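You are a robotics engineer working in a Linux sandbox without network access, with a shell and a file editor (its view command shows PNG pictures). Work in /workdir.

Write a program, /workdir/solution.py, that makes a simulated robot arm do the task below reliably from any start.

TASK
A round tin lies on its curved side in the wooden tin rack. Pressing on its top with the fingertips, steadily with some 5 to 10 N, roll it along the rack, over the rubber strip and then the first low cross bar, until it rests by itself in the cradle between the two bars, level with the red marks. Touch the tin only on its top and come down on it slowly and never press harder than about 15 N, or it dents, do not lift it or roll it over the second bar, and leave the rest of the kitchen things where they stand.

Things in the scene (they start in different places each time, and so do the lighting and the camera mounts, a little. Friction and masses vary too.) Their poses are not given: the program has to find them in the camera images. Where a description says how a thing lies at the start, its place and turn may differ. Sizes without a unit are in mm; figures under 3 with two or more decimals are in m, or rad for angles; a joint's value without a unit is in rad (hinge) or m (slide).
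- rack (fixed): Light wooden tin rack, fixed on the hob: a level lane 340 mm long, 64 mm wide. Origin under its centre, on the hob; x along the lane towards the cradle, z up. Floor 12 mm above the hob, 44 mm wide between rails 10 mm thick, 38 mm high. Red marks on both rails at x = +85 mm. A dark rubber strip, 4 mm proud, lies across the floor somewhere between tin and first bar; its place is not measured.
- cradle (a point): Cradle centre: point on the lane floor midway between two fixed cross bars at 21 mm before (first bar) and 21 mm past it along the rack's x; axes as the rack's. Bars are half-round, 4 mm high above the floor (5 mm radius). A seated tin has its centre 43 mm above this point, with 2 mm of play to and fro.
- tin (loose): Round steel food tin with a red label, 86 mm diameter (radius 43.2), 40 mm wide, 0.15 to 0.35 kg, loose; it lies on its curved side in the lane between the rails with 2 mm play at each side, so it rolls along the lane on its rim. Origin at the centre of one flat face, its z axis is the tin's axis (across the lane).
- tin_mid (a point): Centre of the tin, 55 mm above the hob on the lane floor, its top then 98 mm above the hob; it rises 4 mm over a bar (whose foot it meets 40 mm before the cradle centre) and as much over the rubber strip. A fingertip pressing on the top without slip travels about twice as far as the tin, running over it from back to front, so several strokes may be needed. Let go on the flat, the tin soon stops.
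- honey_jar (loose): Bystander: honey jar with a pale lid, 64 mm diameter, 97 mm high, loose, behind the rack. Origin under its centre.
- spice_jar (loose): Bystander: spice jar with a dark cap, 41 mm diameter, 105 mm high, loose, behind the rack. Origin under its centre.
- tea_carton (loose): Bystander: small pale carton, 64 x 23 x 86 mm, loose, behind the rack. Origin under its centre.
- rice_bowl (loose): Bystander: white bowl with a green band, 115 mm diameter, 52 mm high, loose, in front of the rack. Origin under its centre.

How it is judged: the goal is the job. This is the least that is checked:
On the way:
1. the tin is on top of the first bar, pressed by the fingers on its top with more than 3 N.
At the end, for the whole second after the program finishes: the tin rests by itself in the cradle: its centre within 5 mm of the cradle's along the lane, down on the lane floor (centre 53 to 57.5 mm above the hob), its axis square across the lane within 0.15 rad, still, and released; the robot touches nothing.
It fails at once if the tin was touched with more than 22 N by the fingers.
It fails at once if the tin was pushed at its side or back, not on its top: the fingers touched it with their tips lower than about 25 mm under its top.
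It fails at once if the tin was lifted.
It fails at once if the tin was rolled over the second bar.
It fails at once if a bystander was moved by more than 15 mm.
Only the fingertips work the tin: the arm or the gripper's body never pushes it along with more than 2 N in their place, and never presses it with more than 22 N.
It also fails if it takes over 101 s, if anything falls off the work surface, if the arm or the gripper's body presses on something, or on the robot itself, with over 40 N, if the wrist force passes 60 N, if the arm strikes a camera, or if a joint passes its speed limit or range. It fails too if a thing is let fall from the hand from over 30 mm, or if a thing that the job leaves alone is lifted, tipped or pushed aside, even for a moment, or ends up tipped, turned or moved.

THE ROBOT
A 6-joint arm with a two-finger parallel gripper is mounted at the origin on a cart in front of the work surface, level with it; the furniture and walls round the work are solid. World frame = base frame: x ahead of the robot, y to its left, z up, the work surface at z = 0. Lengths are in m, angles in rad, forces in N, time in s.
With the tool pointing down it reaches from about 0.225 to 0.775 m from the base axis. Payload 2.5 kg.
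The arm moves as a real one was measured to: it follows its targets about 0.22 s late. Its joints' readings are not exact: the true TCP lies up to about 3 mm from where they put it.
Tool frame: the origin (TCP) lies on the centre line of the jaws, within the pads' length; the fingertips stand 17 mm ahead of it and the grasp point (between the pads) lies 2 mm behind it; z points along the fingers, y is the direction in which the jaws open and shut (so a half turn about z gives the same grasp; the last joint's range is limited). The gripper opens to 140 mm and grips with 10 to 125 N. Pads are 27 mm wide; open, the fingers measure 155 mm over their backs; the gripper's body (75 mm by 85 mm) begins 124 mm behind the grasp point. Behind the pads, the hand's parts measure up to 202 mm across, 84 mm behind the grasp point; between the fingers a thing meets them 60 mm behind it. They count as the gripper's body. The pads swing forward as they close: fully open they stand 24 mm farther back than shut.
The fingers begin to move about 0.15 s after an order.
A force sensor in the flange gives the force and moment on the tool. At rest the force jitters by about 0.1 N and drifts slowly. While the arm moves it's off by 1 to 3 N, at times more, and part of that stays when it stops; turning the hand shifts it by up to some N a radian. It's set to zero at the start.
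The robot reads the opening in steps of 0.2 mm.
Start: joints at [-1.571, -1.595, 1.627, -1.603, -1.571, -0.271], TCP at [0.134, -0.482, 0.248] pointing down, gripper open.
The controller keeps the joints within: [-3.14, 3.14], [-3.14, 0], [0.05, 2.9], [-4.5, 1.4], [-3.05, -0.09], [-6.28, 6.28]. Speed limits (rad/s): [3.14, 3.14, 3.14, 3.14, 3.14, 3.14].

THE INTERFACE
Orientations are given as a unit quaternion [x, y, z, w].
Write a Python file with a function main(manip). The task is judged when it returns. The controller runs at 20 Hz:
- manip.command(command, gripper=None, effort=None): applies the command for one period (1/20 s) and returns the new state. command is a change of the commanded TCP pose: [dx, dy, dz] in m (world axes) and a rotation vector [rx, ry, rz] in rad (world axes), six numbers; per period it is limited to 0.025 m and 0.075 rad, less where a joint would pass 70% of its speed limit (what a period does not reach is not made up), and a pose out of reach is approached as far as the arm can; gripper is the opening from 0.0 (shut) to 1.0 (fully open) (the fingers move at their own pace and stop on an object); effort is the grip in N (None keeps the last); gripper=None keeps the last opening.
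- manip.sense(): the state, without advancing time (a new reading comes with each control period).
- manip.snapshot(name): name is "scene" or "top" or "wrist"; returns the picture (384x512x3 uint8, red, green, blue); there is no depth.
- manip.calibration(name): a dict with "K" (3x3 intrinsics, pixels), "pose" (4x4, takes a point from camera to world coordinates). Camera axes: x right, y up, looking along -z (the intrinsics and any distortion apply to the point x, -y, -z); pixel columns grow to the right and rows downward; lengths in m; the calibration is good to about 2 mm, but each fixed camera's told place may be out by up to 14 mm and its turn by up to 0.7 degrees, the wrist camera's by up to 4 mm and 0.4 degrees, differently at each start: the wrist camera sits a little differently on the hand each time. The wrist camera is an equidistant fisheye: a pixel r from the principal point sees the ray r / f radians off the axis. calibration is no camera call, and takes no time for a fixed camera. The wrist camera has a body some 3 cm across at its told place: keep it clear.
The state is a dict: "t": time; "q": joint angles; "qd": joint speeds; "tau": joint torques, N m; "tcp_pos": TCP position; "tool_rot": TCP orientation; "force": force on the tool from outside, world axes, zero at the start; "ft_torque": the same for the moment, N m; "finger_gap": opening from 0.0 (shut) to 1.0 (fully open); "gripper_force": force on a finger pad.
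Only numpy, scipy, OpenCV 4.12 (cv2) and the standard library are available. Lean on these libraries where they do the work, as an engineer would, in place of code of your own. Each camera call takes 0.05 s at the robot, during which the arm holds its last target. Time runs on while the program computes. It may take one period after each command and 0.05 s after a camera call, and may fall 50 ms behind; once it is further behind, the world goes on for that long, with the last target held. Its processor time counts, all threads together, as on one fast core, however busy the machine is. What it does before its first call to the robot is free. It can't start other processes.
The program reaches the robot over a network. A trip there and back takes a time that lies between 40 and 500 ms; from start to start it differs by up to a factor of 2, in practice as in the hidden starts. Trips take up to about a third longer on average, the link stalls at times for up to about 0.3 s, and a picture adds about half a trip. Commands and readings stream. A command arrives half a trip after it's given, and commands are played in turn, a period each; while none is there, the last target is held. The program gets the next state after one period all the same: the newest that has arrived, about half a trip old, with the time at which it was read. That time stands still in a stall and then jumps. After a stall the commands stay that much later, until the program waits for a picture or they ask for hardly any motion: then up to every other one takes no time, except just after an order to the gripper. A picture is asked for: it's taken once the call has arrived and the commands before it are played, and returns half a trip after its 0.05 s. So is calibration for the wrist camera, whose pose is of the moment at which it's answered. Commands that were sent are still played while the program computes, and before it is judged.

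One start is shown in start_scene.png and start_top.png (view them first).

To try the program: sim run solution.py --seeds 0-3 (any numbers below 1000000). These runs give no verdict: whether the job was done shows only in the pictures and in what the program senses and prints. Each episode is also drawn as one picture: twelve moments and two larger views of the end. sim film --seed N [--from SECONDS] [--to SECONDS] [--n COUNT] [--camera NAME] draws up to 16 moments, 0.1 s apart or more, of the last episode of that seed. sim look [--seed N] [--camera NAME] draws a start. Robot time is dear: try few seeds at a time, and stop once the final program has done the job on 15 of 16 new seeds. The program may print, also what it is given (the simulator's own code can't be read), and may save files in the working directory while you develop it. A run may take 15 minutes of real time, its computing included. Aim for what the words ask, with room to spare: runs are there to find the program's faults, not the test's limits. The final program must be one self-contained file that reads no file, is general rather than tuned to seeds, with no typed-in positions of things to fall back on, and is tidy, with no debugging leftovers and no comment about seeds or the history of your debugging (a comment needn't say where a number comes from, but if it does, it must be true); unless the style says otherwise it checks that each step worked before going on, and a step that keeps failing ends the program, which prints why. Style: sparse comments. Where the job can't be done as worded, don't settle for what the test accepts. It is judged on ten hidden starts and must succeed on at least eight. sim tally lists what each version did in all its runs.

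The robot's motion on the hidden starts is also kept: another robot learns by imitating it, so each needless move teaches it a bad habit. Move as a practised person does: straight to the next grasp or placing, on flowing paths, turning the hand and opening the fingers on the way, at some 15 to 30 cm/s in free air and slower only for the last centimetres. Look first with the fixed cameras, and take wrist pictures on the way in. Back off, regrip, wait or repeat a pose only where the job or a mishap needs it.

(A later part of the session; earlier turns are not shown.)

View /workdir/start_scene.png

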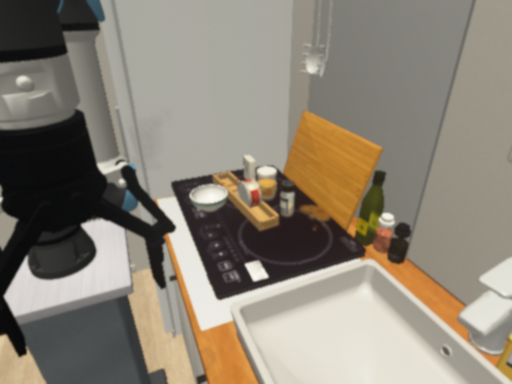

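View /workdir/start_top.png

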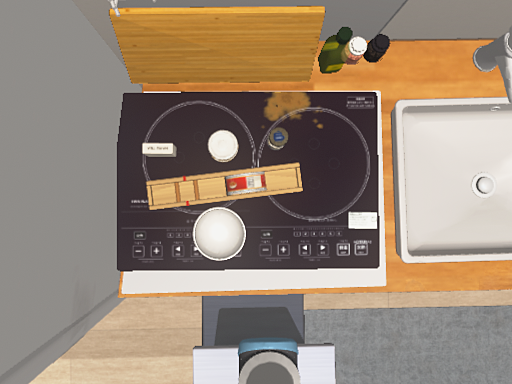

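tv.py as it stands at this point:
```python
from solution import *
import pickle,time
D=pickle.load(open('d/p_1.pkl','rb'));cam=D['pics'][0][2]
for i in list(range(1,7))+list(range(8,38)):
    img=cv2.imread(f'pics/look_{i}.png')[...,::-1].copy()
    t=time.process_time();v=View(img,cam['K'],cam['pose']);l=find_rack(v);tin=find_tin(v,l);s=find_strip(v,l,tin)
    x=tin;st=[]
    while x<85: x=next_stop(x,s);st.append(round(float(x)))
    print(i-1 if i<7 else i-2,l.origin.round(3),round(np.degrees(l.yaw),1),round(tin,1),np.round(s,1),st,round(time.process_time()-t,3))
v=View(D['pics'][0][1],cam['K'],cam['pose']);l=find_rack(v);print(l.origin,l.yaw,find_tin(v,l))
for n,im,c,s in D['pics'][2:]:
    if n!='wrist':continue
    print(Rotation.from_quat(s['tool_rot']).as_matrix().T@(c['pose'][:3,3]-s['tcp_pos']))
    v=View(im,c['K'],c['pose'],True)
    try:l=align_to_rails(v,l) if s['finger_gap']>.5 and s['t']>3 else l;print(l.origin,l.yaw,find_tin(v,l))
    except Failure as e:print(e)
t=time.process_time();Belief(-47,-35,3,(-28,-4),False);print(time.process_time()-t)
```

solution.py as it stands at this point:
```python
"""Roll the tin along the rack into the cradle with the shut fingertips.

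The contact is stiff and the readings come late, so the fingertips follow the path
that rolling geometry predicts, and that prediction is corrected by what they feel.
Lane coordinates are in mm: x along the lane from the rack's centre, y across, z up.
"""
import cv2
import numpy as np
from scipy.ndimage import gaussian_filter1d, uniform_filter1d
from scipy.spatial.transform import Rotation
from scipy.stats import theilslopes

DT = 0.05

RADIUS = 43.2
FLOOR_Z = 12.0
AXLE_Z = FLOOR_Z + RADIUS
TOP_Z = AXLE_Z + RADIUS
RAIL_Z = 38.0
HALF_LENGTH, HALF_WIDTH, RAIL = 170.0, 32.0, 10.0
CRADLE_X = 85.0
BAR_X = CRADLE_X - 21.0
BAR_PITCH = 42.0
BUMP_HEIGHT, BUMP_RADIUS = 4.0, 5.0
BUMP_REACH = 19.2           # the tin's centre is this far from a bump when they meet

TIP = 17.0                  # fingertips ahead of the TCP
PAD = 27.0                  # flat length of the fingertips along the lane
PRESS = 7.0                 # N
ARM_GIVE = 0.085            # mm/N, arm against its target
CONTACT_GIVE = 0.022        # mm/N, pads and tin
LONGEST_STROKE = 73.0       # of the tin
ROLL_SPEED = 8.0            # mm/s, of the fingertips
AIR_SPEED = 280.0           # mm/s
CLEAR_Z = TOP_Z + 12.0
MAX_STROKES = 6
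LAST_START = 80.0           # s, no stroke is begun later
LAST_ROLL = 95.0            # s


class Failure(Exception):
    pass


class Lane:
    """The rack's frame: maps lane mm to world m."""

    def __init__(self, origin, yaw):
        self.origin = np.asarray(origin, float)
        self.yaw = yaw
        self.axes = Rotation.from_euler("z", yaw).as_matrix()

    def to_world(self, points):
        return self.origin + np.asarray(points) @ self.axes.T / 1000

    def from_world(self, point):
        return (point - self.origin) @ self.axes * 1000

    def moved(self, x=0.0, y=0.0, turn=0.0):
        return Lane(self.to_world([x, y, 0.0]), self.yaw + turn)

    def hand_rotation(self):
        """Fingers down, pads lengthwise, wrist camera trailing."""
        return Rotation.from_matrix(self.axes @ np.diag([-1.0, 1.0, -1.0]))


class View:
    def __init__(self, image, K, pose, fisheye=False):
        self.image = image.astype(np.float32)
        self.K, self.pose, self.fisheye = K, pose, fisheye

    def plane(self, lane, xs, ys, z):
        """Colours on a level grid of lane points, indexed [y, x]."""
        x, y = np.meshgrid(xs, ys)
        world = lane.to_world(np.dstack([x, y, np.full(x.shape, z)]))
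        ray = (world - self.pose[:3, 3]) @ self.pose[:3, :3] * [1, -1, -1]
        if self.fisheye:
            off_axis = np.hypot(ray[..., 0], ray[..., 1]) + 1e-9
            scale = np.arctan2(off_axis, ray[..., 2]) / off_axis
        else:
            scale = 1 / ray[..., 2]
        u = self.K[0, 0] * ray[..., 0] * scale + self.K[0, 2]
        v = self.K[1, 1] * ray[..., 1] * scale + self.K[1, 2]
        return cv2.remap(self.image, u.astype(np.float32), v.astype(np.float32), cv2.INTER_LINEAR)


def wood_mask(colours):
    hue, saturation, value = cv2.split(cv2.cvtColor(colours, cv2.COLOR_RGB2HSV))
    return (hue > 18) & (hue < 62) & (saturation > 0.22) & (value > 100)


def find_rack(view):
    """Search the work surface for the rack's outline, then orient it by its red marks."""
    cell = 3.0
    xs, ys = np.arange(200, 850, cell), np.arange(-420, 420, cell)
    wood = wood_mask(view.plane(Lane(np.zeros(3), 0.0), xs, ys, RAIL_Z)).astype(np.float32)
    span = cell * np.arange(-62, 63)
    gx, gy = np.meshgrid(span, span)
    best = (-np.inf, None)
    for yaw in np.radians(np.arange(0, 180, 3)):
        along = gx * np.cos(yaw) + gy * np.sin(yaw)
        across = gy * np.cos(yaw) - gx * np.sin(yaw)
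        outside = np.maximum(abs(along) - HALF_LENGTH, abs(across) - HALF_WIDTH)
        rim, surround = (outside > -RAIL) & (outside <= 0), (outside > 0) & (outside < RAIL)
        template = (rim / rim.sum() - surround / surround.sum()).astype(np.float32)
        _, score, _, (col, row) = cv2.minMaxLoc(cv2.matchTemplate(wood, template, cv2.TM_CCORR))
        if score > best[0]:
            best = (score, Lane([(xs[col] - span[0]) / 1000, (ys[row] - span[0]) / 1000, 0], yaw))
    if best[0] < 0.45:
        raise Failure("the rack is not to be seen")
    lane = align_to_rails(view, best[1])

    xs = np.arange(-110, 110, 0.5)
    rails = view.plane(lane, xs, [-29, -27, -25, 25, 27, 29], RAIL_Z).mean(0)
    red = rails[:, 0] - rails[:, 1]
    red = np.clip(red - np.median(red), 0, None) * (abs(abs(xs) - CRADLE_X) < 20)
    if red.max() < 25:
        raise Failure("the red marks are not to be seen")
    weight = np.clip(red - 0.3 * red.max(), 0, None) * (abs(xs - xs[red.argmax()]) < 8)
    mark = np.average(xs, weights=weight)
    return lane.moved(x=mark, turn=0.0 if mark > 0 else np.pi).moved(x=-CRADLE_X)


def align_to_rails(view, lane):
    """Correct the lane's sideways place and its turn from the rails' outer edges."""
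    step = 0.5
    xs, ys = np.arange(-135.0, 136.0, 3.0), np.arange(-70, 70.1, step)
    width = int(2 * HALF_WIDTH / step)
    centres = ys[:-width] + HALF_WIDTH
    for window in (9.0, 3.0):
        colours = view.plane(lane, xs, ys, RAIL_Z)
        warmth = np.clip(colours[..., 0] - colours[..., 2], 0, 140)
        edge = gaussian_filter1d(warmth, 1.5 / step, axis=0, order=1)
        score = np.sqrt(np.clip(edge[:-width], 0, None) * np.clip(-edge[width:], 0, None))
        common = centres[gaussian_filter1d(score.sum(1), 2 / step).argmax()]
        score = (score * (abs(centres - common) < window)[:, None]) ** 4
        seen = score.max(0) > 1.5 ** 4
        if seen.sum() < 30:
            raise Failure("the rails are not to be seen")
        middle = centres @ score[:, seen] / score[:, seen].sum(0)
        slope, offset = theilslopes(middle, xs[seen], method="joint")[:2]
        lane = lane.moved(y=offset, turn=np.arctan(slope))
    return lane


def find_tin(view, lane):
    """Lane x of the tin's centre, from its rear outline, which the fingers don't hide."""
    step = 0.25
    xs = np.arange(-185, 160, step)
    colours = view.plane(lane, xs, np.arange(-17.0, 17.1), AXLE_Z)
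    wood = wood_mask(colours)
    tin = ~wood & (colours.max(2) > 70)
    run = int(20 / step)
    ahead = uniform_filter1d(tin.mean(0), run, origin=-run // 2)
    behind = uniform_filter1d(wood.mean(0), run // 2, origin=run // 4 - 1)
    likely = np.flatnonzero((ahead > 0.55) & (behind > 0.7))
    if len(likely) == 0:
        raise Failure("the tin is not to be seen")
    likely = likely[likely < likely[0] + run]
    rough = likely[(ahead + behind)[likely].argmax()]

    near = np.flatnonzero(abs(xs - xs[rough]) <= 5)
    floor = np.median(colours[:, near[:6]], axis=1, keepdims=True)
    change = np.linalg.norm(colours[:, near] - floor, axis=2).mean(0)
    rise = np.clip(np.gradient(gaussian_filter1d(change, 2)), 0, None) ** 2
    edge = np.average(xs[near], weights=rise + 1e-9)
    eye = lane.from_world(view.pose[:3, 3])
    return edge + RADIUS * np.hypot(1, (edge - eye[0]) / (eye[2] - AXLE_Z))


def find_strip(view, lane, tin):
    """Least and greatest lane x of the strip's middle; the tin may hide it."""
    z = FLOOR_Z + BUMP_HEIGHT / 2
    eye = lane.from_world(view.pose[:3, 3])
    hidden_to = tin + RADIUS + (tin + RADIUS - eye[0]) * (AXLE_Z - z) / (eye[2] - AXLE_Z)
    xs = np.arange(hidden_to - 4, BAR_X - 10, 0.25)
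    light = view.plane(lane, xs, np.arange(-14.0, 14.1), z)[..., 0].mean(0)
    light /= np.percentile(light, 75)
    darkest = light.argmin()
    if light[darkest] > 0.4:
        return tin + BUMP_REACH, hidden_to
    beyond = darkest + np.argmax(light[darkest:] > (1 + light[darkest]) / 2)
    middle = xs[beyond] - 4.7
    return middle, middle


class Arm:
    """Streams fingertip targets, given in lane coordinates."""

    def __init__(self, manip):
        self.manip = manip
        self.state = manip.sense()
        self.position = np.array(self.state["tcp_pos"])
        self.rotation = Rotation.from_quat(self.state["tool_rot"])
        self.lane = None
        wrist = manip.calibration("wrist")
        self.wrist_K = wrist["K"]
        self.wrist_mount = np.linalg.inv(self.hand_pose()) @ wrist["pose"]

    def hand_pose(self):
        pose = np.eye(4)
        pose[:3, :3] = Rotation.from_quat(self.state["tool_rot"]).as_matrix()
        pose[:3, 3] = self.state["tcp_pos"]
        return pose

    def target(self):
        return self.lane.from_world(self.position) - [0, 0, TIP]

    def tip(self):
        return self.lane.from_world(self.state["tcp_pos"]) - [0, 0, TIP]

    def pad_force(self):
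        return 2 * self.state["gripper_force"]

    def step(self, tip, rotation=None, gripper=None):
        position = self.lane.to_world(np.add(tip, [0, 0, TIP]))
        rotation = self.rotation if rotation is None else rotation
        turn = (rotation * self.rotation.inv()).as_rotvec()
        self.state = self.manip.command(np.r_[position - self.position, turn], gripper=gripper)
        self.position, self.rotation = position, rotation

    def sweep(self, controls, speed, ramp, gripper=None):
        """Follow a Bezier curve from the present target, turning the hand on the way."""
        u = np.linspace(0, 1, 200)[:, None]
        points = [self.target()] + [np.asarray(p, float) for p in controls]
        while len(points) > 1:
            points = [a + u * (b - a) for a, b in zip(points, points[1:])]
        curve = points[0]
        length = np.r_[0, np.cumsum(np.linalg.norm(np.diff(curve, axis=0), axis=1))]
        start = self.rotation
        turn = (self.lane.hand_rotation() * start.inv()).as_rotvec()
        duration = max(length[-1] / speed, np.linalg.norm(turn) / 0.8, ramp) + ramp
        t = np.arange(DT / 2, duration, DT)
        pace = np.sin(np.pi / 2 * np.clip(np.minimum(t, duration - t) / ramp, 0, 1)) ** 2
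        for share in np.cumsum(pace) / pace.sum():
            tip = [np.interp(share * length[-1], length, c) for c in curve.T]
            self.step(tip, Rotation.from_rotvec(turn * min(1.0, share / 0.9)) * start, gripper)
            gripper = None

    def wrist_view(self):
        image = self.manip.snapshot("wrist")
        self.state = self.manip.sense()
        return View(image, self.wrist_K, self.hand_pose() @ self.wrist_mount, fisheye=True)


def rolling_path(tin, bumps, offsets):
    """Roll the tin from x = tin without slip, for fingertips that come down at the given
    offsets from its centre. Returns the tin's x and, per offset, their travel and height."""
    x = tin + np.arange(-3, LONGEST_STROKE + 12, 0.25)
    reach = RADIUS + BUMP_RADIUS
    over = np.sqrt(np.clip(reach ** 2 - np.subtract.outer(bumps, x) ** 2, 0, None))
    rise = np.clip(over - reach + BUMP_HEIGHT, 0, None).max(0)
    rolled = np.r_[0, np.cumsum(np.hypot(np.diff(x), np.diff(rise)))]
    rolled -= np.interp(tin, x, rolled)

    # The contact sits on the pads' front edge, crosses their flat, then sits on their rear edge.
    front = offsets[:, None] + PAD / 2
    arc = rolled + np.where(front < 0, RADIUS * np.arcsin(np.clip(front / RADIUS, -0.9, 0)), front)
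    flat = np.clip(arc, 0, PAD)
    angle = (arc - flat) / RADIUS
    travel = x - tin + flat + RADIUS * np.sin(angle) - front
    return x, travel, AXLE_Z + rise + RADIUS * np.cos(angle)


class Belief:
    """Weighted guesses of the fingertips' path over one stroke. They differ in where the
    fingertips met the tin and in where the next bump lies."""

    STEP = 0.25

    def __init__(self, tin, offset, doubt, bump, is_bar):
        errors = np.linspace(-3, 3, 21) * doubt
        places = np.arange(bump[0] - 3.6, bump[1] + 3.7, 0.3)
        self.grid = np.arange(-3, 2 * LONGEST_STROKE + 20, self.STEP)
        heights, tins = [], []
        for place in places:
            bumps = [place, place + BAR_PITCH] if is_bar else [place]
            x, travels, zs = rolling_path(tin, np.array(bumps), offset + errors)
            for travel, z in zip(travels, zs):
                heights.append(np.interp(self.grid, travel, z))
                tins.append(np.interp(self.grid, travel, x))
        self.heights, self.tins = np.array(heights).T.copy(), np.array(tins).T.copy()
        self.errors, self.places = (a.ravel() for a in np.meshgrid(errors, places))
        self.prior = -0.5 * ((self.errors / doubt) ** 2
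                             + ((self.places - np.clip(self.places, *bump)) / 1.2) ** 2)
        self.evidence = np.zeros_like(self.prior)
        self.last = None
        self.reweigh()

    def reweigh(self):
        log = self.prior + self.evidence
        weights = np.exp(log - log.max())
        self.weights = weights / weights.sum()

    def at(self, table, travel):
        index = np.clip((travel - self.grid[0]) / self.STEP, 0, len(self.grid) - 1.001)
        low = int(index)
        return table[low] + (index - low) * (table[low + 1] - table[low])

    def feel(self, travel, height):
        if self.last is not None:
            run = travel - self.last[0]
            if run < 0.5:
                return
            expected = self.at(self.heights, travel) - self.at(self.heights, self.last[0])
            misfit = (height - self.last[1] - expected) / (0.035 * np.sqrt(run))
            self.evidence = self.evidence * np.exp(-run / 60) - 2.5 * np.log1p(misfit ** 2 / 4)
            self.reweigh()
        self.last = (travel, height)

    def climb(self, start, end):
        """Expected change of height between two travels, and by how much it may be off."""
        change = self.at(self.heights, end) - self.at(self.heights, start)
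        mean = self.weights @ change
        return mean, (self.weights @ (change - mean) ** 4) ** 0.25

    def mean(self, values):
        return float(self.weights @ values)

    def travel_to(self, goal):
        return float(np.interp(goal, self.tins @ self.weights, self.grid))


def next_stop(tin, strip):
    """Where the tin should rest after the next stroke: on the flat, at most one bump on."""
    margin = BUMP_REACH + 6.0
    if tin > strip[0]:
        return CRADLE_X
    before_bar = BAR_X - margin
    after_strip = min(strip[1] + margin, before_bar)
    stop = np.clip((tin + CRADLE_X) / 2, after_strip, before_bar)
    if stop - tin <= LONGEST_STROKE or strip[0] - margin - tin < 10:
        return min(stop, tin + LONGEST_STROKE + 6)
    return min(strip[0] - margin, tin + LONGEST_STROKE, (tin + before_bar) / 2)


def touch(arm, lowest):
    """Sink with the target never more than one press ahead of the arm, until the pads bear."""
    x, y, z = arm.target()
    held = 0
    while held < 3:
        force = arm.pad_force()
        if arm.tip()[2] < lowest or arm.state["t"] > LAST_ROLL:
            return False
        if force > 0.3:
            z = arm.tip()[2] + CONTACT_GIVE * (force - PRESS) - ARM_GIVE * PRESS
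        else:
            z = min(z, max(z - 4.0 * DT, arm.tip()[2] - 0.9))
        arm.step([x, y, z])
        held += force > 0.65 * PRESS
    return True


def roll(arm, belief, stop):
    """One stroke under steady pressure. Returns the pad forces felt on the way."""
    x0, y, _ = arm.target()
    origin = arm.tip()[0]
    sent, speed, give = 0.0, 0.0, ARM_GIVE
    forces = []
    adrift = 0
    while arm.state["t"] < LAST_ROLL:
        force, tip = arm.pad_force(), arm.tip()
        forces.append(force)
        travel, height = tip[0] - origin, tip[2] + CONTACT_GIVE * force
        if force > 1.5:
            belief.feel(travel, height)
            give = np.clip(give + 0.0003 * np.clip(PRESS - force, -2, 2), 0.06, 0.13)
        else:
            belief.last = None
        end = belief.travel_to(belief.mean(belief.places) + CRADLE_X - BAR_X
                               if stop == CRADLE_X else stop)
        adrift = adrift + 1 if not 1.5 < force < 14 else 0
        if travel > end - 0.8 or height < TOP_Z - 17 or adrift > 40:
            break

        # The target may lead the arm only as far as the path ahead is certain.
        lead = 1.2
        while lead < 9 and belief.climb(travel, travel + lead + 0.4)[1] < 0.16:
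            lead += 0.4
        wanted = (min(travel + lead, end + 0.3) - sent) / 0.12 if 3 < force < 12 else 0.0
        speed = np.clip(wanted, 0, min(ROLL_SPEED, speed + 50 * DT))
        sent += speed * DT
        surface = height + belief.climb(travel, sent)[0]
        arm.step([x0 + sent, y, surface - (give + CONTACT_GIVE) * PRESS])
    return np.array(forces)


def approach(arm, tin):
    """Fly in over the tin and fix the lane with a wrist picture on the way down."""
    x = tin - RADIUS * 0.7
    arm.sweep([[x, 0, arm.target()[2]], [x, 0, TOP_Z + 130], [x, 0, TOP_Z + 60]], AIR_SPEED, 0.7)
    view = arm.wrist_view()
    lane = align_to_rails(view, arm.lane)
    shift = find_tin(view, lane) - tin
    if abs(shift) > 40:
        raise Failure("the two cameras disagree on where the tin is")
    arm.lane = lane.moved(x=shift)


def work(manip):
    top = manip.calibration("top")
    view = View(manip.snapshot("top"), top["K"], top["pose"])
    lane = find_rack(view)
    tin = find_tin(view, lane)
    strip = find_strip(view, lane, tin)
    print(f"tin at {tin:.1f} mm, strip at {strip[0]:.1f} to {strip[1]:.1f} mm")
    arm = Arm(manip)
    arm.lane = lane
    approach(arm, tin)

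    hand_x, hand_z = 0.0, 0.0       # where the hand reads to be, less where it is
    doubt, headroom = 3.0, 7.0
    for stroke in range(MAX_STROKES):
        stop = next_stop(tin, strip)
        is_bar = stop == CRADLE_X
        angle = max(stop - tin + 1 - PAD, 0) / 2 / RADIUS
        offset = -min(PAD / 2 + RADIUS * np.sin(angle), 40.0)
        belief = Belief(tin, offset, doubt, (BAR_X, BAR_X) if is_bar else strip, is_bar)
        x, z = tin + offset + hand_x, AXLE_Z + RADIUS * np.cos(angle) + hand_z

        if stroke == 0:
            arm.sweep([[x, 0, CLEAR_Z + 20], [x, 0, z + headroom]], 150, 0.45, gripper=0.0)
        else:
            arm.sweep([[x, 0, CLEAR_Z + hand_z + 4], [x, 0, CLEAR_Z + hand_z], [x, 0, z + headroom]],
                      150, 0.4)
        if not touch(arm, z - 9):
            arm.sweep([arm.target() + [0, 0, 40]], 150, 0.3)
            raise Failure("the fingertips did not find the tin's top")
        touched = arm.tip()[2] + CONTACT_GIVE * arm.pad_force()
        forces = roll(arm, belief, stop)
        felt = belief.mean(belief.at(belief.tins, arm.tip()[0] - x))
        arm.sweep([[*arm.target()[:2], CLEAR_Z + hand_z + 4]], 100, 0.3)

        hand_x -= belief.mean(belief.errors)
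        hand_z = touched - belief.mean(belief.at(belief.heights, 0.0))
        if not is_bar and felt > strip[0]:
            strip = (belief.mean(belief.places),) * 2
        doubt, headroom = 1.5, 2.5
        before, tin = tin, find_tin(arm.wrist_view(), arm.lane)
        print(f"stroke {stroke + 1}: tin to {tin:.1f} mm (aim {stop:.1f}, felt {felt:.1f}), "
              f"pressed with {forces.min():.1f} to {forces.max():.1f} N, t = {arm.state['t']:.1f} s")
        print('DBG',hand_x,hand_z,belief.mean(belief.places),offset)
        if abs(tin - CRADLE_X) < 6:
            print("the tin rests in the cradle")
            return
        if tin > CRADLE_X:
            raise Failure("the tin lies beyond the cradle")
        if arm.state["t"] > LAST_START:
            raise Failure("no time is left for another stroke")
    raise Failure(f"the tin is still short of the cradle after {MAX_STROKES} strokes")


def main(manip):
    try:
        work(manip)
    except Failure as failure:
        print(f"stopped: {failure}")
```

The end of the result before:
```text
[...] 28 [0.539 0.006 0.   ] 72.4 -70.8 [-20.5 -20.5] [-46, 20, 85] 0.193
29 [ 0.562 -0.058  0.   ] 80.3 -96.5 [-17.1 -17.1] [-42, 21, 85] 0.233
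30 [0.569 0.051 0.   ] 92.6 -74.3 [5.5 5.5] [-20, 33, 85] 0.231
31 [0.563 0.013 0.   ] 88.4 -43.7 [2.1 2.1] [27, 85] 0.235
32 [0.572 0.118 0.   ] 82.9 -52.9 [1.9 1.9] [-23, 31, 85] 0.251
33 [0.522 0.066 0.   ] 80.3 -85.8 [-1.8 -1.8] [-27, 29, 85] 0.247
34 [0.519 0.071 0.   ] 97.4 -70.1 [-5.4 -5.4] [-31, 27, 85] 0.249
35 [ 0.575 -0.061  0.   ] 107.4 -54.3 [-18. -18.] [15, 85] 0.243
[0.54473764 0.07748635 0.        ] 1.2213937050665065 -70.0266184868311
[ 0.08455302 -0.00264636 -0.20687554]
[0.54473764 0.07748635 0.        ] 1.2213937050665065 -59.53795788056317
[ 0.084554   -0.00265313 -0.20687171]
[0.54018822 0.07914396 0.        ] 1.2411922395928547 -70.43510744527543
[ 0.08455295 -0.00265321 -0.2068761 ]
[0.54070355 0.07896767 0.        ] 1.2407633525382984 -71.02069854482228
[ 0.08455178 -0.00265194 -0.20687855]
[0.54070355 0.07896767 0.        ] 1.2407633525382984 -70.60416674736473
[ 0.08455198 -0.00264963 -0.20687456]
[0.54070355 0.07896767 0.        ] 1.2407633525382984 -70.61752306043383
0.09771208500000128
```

```bash
cd /workdir; cat > wrap.py <<'E'

import pickle as _pk, os as _os
_main=main
_LOG=[];_PICS=[];_B=[];_tag=['']
_step=Arm.step
def _s(self,tip,rotation=None,gripper=None):
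    _step(self,tip,rotation,gripper)
    _LOG.append(dict(self.state,cmd=np.array(tip),tip=self.tip(),F=self.state['force']@self.lane.axes,M=self.state['ft_torque']@self.lane.axes,tag=_tag[0]))
Arm.step=_s
_wv=Arm.wrist_view
def _w(self):
    v=_wv(self);_PICS.append((v.image.astype(np.uint8),v.K,v.pose,self.lane.origin,self.lane.yaw,self.state));return v
Arm.wrist_view=_w
_roll=roll;_touch=touch
def roll(arm,belief,*a):
    _tag[0]='roll%d'%len(_B);o=arm.tip()[0];r=_roll(arm,belief,*a);_tag[0]=''
    _B.append(dict(grid=belief.grid,h=belief.heights@belief.weights,tin=belief.tins@belief.weights,o=o,e=belief.mean(belief.errors),p=belief.mean(belief.places)));return r
def touch(*a):
    _tag[0]='touch';r=_touch(*a);_tag[0]='';return r
def main(m):
    try:_main(m)
    finally:
        n='d/r_%d.pkl'%int(abs(m.calibration('top')['pose'][0,3])*1e6);print(n)
        _pk.dump((_LOG,_PICS,_B),open(n,'wb'))
E
cat > plot.py <<'E'
import pickle,sys,numpy as np,cv2
def panel(series,title,W=1500,H=170,yl=None):
    im=np.full((H,W,3),255,np.uint8)
    X=np.concatenate([s[0] for s in series]);Y=np.concatenate([s[1] for s in series])
    x0,x1=X.min(),X.max();y0,y1=yl or (Y.min(),Y.max()+1e-6)
    f=lambda x,y:np.c_[45+(np.array(x)-x0)/(x1-x0)*(W-55),H-15-(np.clip(y,y0,y1)-y0)/(y1-y0)*(H-25)].astype(np.int32)
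    for y in np.linspace(y0,y1,5):
        p=f([x0,x1],[y,y]);cv2.line(im,tuple(p[0]),tuple(p[1]),(215,)*3);cv2.putText(im,'%.2f'%y,(0,p[0,1]+4),0,.36,(0,0,0))
    for x in np.linspace(x0,x1,11):
        p=f([x,x],[y0,y1]);cv2.line(im,tuple(p[0]),tuple(p[1]),(215,)*3);cv2.putText(im,'%.1f'%x,(p[0,0]-20,H-2),0,.36,(0,0,0))
    for s,c in zip(series,[(200,0,0),(0,0,220),(0,150,0),(0,140,200),(150,0,150)]*3):cv2.polylines(im,[f(*s)],False,c,1,cv2.LINE_AA)
    cv2.putText(im,title,(60,20),0,.5,(0,0,0));return im
if __name__=='__main__':
    L,P,B=pickle.load(open(sys.argv[1],'rb'))
    g=lambda k,l=L:np.array([a[k] for a in l])
    t=g('t');N=2*g('gripper_force');F=g('F');i0=np.argmax(N>.1);F=F-F[i0-8:i0-1].mean(0)
    ps=[panel([(t,N),(t,F[:,2])],'N pad, Fz',yl=(0,16)),panel([(t,F[:,0]),(t,F[:,1])],'Fx Fy',yl=(-6,6)),
     panel([(t,np.gradient(g('cmd')[:,0])*20)],'speed',yl=(0,24)),panel([(t,g('tip')[:,1]),(t,g('cmd')[:,1])],'y',yl=(-2,2)),panel([(t,g('tip')[:,2])],'z',yl=(85,117))]
    r1=[];r2=[];r3=[]
    for i,b in enumerate(B):
        l=[a for a in L if a['tag']=='roll%d'%i];p=g('tip',l);n=2*g('gripper_force',l);s=p[:,0]-b['o'];h=p[:,2]+.022*n;m=np.interp(s,b['grid'],b['h']);W=1500//len(B)
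        r1.append(panel([(s,h),(s,m+np.median(h-m))],'h',W));r2.append(panel([(s,h-m)],'res',W));r3.append(panel([(s,n)],'N',W,yl=(0,16)))
    ps+=[cv2.resize(np.hstack(r),(1500,170)) for r in (r1,r2,r3)]
    cv2.imwrite('m.png',np.vstack(ps))
E
cat solution.py wrap.py > dev.py; sim run dev.py --seeds 0 | tee out; python3 plot.py $(grep -o 'd/r_.*pkl' out)
```

View /workdir/m.png

```text
seed 0: ran (62.73 s, 0.13 s of it while the program computed)
  peaks (forces smoothed over 0.04 s; joint_speed as a share of its limit): {'wrist_N': 8.68, 'joint_speed': 0.32}
  printed:
    tin at -70.0 mm, strip at 5.0 to 5.0 mm
    stroke 1: tin to -19.5 mm (aim -20.2, felt -20.4), pressed with 5.8 to 8.0 N, t = 22.0 s
    DBG -2.8043013677891016 1.0133523420214061 5.043855338800124 -25.283979469385248
    stroke 2: tin to 32.2 mm (aim 32.7, felt 32.4), pressed with 5.3 to 8.3 N, t = 42.2 s
    DBG -3.2080987960449274 0.9393847644953297 6.0624587106908425 -26.431952593974913
    stroke 3: tin to 85.0 mm (aim 85.0, felt 84.1), pressed with 5.6 to 8.6 N, t = 61.3 s
    DBG -2.686529757048449 0.8255327096469358 63.49369635511451 -26.698452202014277
    the tin rests in the cradle
    d/r_476873.pkl
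seed 0 drawn, picture: /workdir/pics/film_3_0.png
1 run
```

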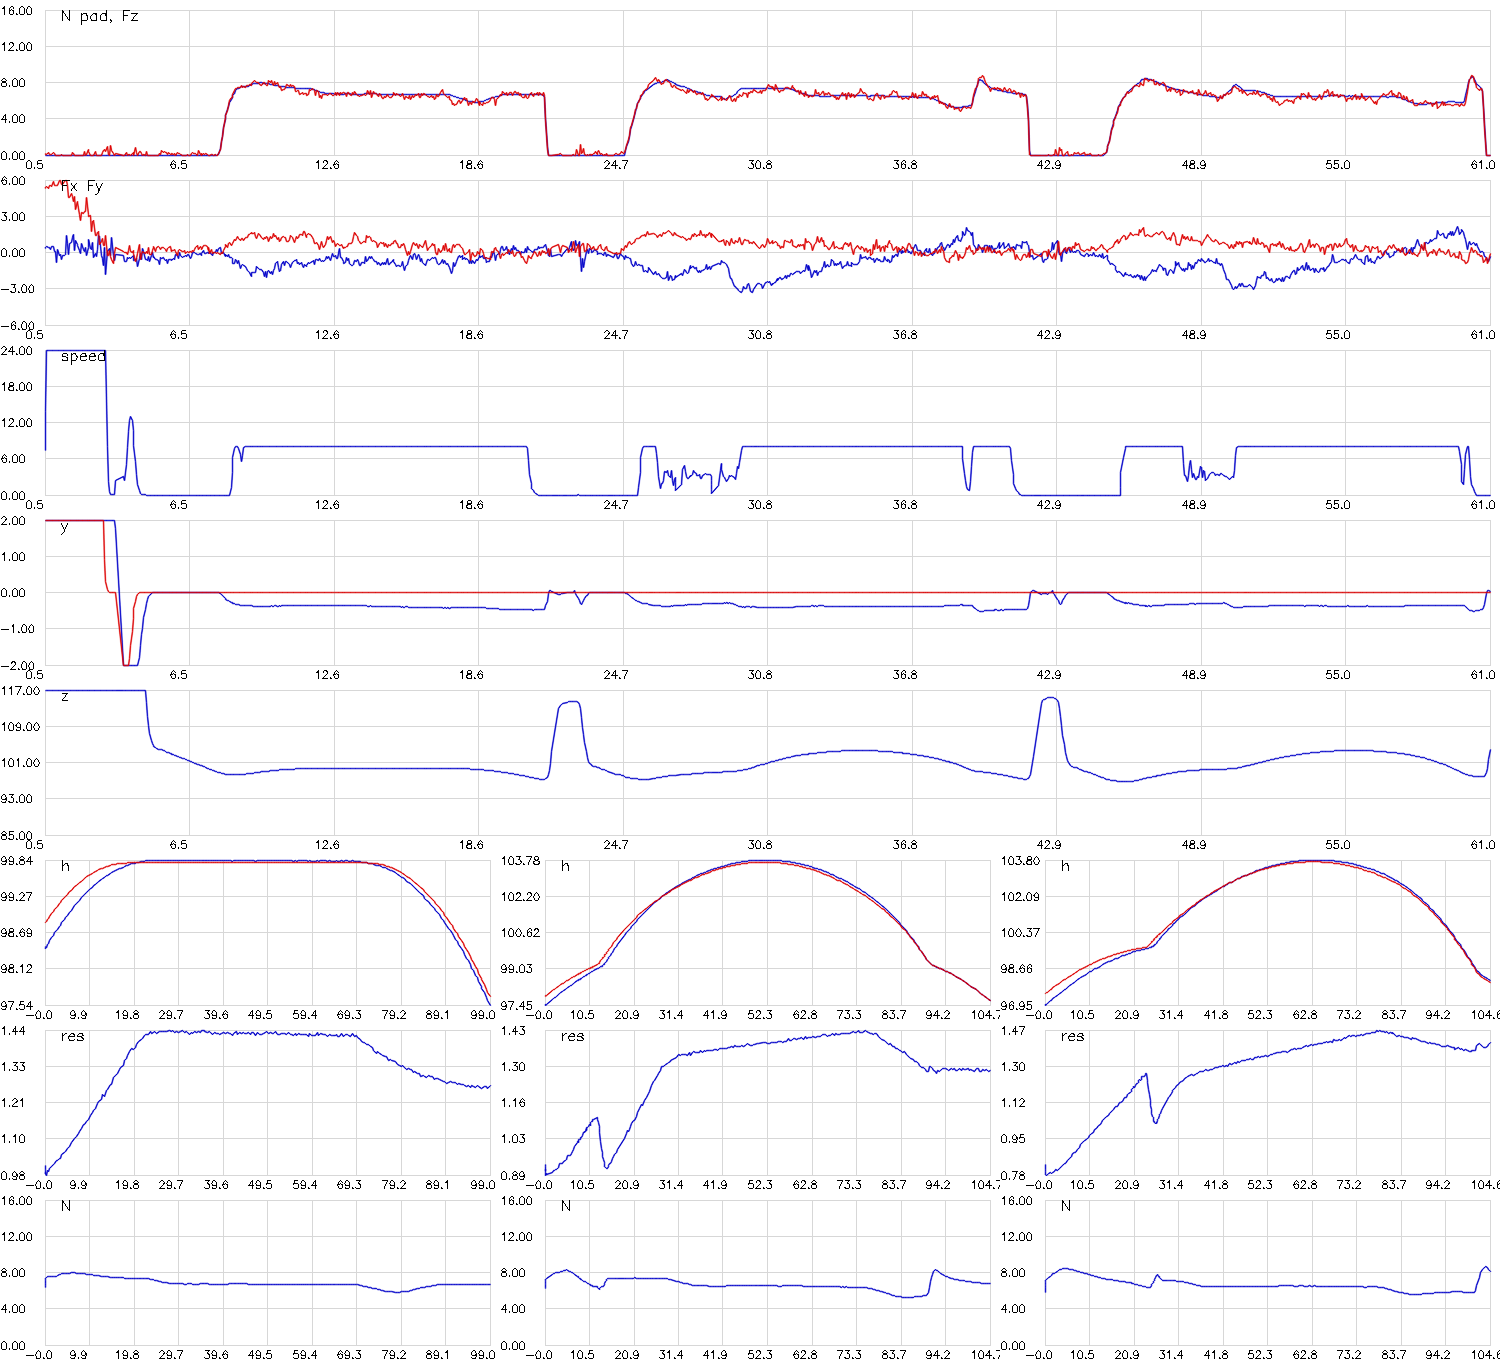

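```bash
cd /workdir; cat > fit.py <<'E'
import solution as S,pickle,sys,numpy as np
from scipy.optimize import least_squares
from plot import panel;import cv2
ps=[]
for f in sys.argv[1:]:
  L,P,B=pickle.load(open(f,'rb'))
  row=[]
  for i,b in enumerate(B):
    l=[a for a in L if a['tag']=='roll%d'%i];p=np.array([a['tip'] for a in l]);n=np.array([2*a['gripper_force'] for a in l]);s=p[:,0]-b['o'];h=p[:,2]+.022*n
    tin=np.interp(0,b['grid'],b['tin'])
    def res(v):
        S.PAD=v[0];x,t,z=S.rolling_path(tin,np.array([v[1]]),np.array([v[2]]));return h-np.interp(s,t[0],z[0])-v[3]
    r=least_squares(res,[23,b['p'],-28,1],diff_step=1e-3);print(r.x.round(2),'tin',round(tin,1),'hand_x',round(b['o']-tin-r.x[2],2),r.fun.std().round(3));row.append(panel([(s,r.fun)],'res',500))
  while len(row)<3:row.append(row[0]*0)
  ps.append(np.hstack(row))
cv2.imwrite('m.png',np.vstack(ps))
E
python3 fit.py d/r_476873.pkl
```

View /workdir/m.png

View /workdir/pics/film_3_0.png

```text
[ 24.38 553.67 -23.12   1.42] tin -70.0 hand_x -2.2 0.02
[ 24.99   6.38 -26.57   1.35] tin -19.5 hand_x -2.71 0.045
[ 24.62  64.   -27.8    1.38] tin 32.2 hand_x -2.11 0.041
```

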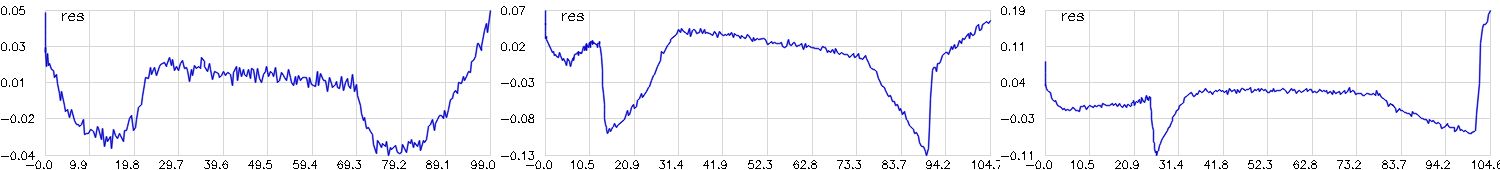

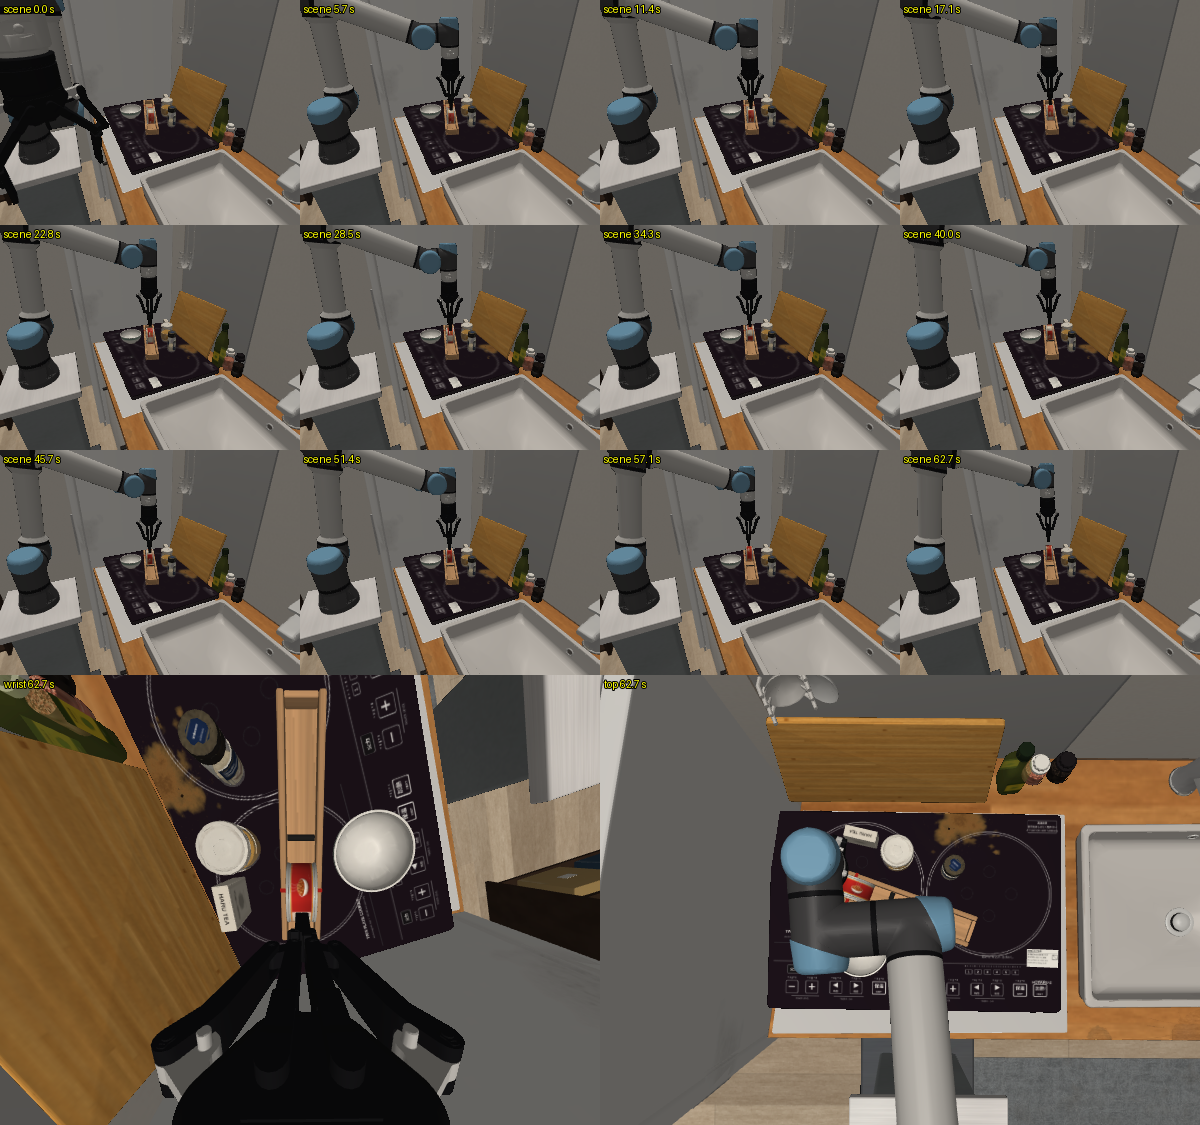

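```bash
cd /workdir; python3 - <<'E'
s=open('solution.py').read()
def rep(a,b):
    global s
    assert s.count(a)==1,a
    s=s.replace(a,b)
rep("PAD = 27.0 ","PAD = 24.5 ")
rep("ROLL_SPEED = 8.0 ","ROLL_SPEED = 18.0")
rep("""    wood = wood_mask(colours)
    tin = ~wood & (colours.max(2) > 70)
""","""    wood = wood_mask(colours)
    tin = ~wood & (colours.max(2) > 100)
""")
rep("""    behind = uniform_filter1d(wood.mean(0), run // 2, origin=run // 4 - 1)
    likely = np.flatnonzero((ahead > 0.55) & (behind > 0.7))
""","""    behind = uniform_filter1d(1 - tin.mean(0), run // 2, origin=run // 4 - 1)
    likely = np.flatnonzero((ahead > 0.55) & (behind > 0.7) & (xs > -HALF_LENGTH + RAIL))
""")
rep("""    floor = np.median(colours[:, near[:6]], axis=1, keepdims=True)
    change = np.linalg.norm(colours[:, near] - floor, axis=2).mean(0)
    rise = np.clip(np.gradient(gaussian_filter1d(change, 2)), 0, None) ** 2
""","""    floor = np.median(colours[wood], axis=0)
    unlike_floor = np.linalg.norm(np.cross(colours[:, near], floor), axis=2).mean(0)
    rise = np.clip(np.gradient(gaussian_filter1d(unlike_floor, 2)), 0, None) ** 2
""")
rep("""    def __init__(self, tin, offset, doubt, bump, is_bar):
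""","""    def __init__(self, tin, offset, doubt, strip, is_bar):
        bump = (BAR_X, BAR_X) if is_bar else strip
""")
rep("""            bumps = [place, place + BAR_PITCH] if is_bar else [place]
""","""            bumps = [strip[0], place, place + BAR_PITCH] if is_bar else [place, BAR_X]
""")
rep("""    if tin > strip[0]:
        return CRADLE_X
    before_bar = BAR_X - margin
""","""    before_bar = BAR_X - margin
    if tin > strip[1]:
        return CRADLE_X if CRADLE_X - tin < LONGEST_STROKE + 6 else before_bar
""")
rep("""doubt, (BAR_X, BAR_X) if is_bar else strip, is_bar)
        x, z = tin + offset + hand_x, AXLE_Z + RADIUS * np.cos(angle) + hand_z
""","""doubt, strip, is_bar)
        x, z = tin + offset + hand_x, belief.mean(belief.at(belief.heights, 0.0)) + hand_z
        headroom = 1.5 * doubt + 2 * doubt * np.tan(angle)
""")
rep("doubt, headroom = 3.0, 7.0","doubt = 3.0")
rep("doubt, headroom = 1.5, 2.5","doubt = 1.3")
rep("before, tin = tin, find_tin","tin = find_tin")
rep("abs(tin - CRADLE_X) < 6","abs(tin - CRADLE_X) < 5")
open('solution.py','w').write(s)
E
python3 tv.py | cut -c1-90 | tail -52
cat > wall.py <<'E'
from solution import *
import pickle
L,P,B=pickle.load(open('d/r_476873.pkl','rb'))
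out=[]
for im,K,pose,o,yaw,st in P:
    v=View(im,K,pose,True);print(find_tin(v,Lane(o,yaw)))
D=pickle.load(open('d/p_1.pkl','rb'))
for n,im,c,s in (D['pics'][4],D['pics'][0]):
    p=View(im,c['K'],c['pose'],n=='wrist').plane(Lane([0,0,0],0),np.arange(250,900.),np.arange(500,-100,-1.),0).astype(np.uint8)[...,::-1].copy()
    for y in (250,300,350):cv2.line(p,(0,500-y),(650,500-y),(0,255,0))
    out.append(p)
cv2.imwrite('m.png',np.hstack(out))
E
python3 wall.py
```

View /workdir/m.png

```text
0 [0.545 0.077 0.   ] 70.0 -68.7 [5.1 5.1] [-20, 32, 85] 0.155
1 [ 0.569 -0.002  0.   ] 108.9 -69.2 [-11.8 -11.8] [-37, 24, 85] 0.146
2 [0.54  0.022 0.   ] 75.0 -79.7 [-0.8 -0.8] [-26, 29, 85] 0.157
3 [0.564 0.063 0.   ] 93.9 -55.8 [-18.1 -18.1] [15, 85] 0.144
4 [0.564 0.071 0.   ] 74.6 -50.6 [-1.9 -1.9] [-27, 29, 85] 0.145
5 [ 0.553 -0.008  0.   ] 82.1 -91.5 [-18.6 -18.6] [-44, 21, 85] 0.145
6 [ 0.576 -0.032  0.   ] 83.5 -58.2 [12.3 12.3] [-13, 38, 85] 0.172
7 [0.569 0.035 0.   ] 79.7 -56.2 [-12.2 -12.2] [14, 85] 0.225
8 [0.553 0.024 0.   ] 102.9 -90.5 [8.3 8.3] [-26, 34, 85] 0.231
9 [0.547 0.009 0.   ] 100.2 -93.9 [3. 3.] [-28, 29, 85] 0.223
10 [0.573 0.029 0.   ] 77.2 -71.7 [-2.9 -2.9] [-28, 28, 85] 0.224
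11 [ 0.535 -0.051  0.   ] 70.4 -47.0 [-27.8  -6.6] [19, 85] 0.184
12 [0.596 0.122 0.   ] 75.3 -45.8 [-26.6   0.1] [25, 85] 0.164
13 [0.603 0.073 0.   ] 81.2 -48.5 [-29.3  -4.6] [21, 85] 0.188
14 [0.549 0.028 0.   ] 105.7 -74.1 [-0.9 -0.9] [-26, 29, 85] 0.159
15 [0.505 0.099 0.   ] 71.9 -74.3 [-3.7 -3.7] [-29, 28, 85] 0.152
16 [ 0.586 -0.021  0.   ] 83.9 -92.5 [0.2 0.2] [-27, 29, 85] 0.151
17 [0.549 0.1   0.   ] 85.6 -59.3 [-15.7 -15.7] [13, 85] 0.154
18 [0.51 0.13 0.  ] 73.5 -68.0 [11.5 11.5] [-15, 37, 85] 0.171
19 [ 0.549 -0.012  0.   ] 73.3 -77.5 [-10.2 -10.2] [-35, 25, 85] 0.199
20 [0.557 0.081 0.   ] 91.9 -59.5 [-7. -7.] [-32, 26, 85] 0.186
21 [0.548 0.062 0.   ] 71.9 -42.7 [0.5 0.5] [26, 85] 0.179
22 [ 0.537 -0.035  0.   ] 95.2 -91.5 [-5.2 -5.2] [-30, 27, 85] 0.19
23 [0.557 0.103 0.   ] 72.7 -56.7 [1.3 1.3] [-24, 31, 85] 0.151
24 [ 0.588 -0.057  0.   ] 89.8 -57.5 [-3.4 -3.4] [-29, 28, 85] 0.186
25 [ 0.586 -0.003  0.   ] 83.4 -88.2 [-20. -20.] [-45, 20, 85] 0.171
26 [ 0.529 -0.026  0.   ] 98.5 -65.8 [6. 6.] [-19, 33, 85] 0.155
27 [ 0.557 -0.018  0.   ] 81.5 -77.8 [11.3 11.3] [-20, 36, 85] 0.153
28 [0.539 0.006 0.   ] 72.4 -69.5 [-20.7 -20.7] [-46, 20, 85] 0.188
29 [ 0.562 -0.058  0.   ] 80.3 -95.3 [-17.2 -17.2] [-42, 21, 85] 0.146
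30 [0.569 0.051 0.   ] 92.6 -73.6 [5.7 5.7] [-20, 33, 85] 0.154
31 [0.563 0.013 0.   ] 88.4 -42.1 [2.2 2.2] [27, 85] 0.143
32 [0.572 0.118 0.   ] 82.9 -51.5 [1.8 1.8] [-23, 31, 85] 0.154
33 [0.522 0.066 0.   ] 80.3 -85.0 [-1.9 -1.9] [-27, 29, 85] 0.15
34 [0.519 0.071 0.   ] 97.4 -68.8 [-5.3 -5.3] [-30, 27, 85] 0.163
35 [ 0.575 -0.061  0.   ] 107.4 -52.9 [-18. -18.] [16, 85] 0.148
[0.54473764 0.07748635 0.        ] 1.2213937050665065 -68.7295901615901
[ 0.08455302 -0.00264636 -0.20687554]
[0.54473764 0.07748635 0.        ] 1.2213937050665065 -5.472929350681767
[ 0.084554   -0.00265313 -0.20687171]
[0.54018822 0.07914396 0.        ] 1.2411922395928547 -70.17209348039869
[ 0.08455295 -0.00265321 -0.2068761 ]
[0.54070355 0.07896767 0.        ] 1.2407633525382984 -70.6434477498378
[ 0.08455178 -0.00265194 -0.20687855]
[0.54070355 0.07896767 0.        ] 1.2407633525382984 -70.44263526877887
[ 0.08455198 -0.00264963 -0.20687456]
[0.54070355 0.07896767 0.        ] 1.2407633525382984 -70.56897831414324
0.09624946300000126
-70.14190450971286
-17.556372704533814
33.09703914688396
85.28405672099424
```

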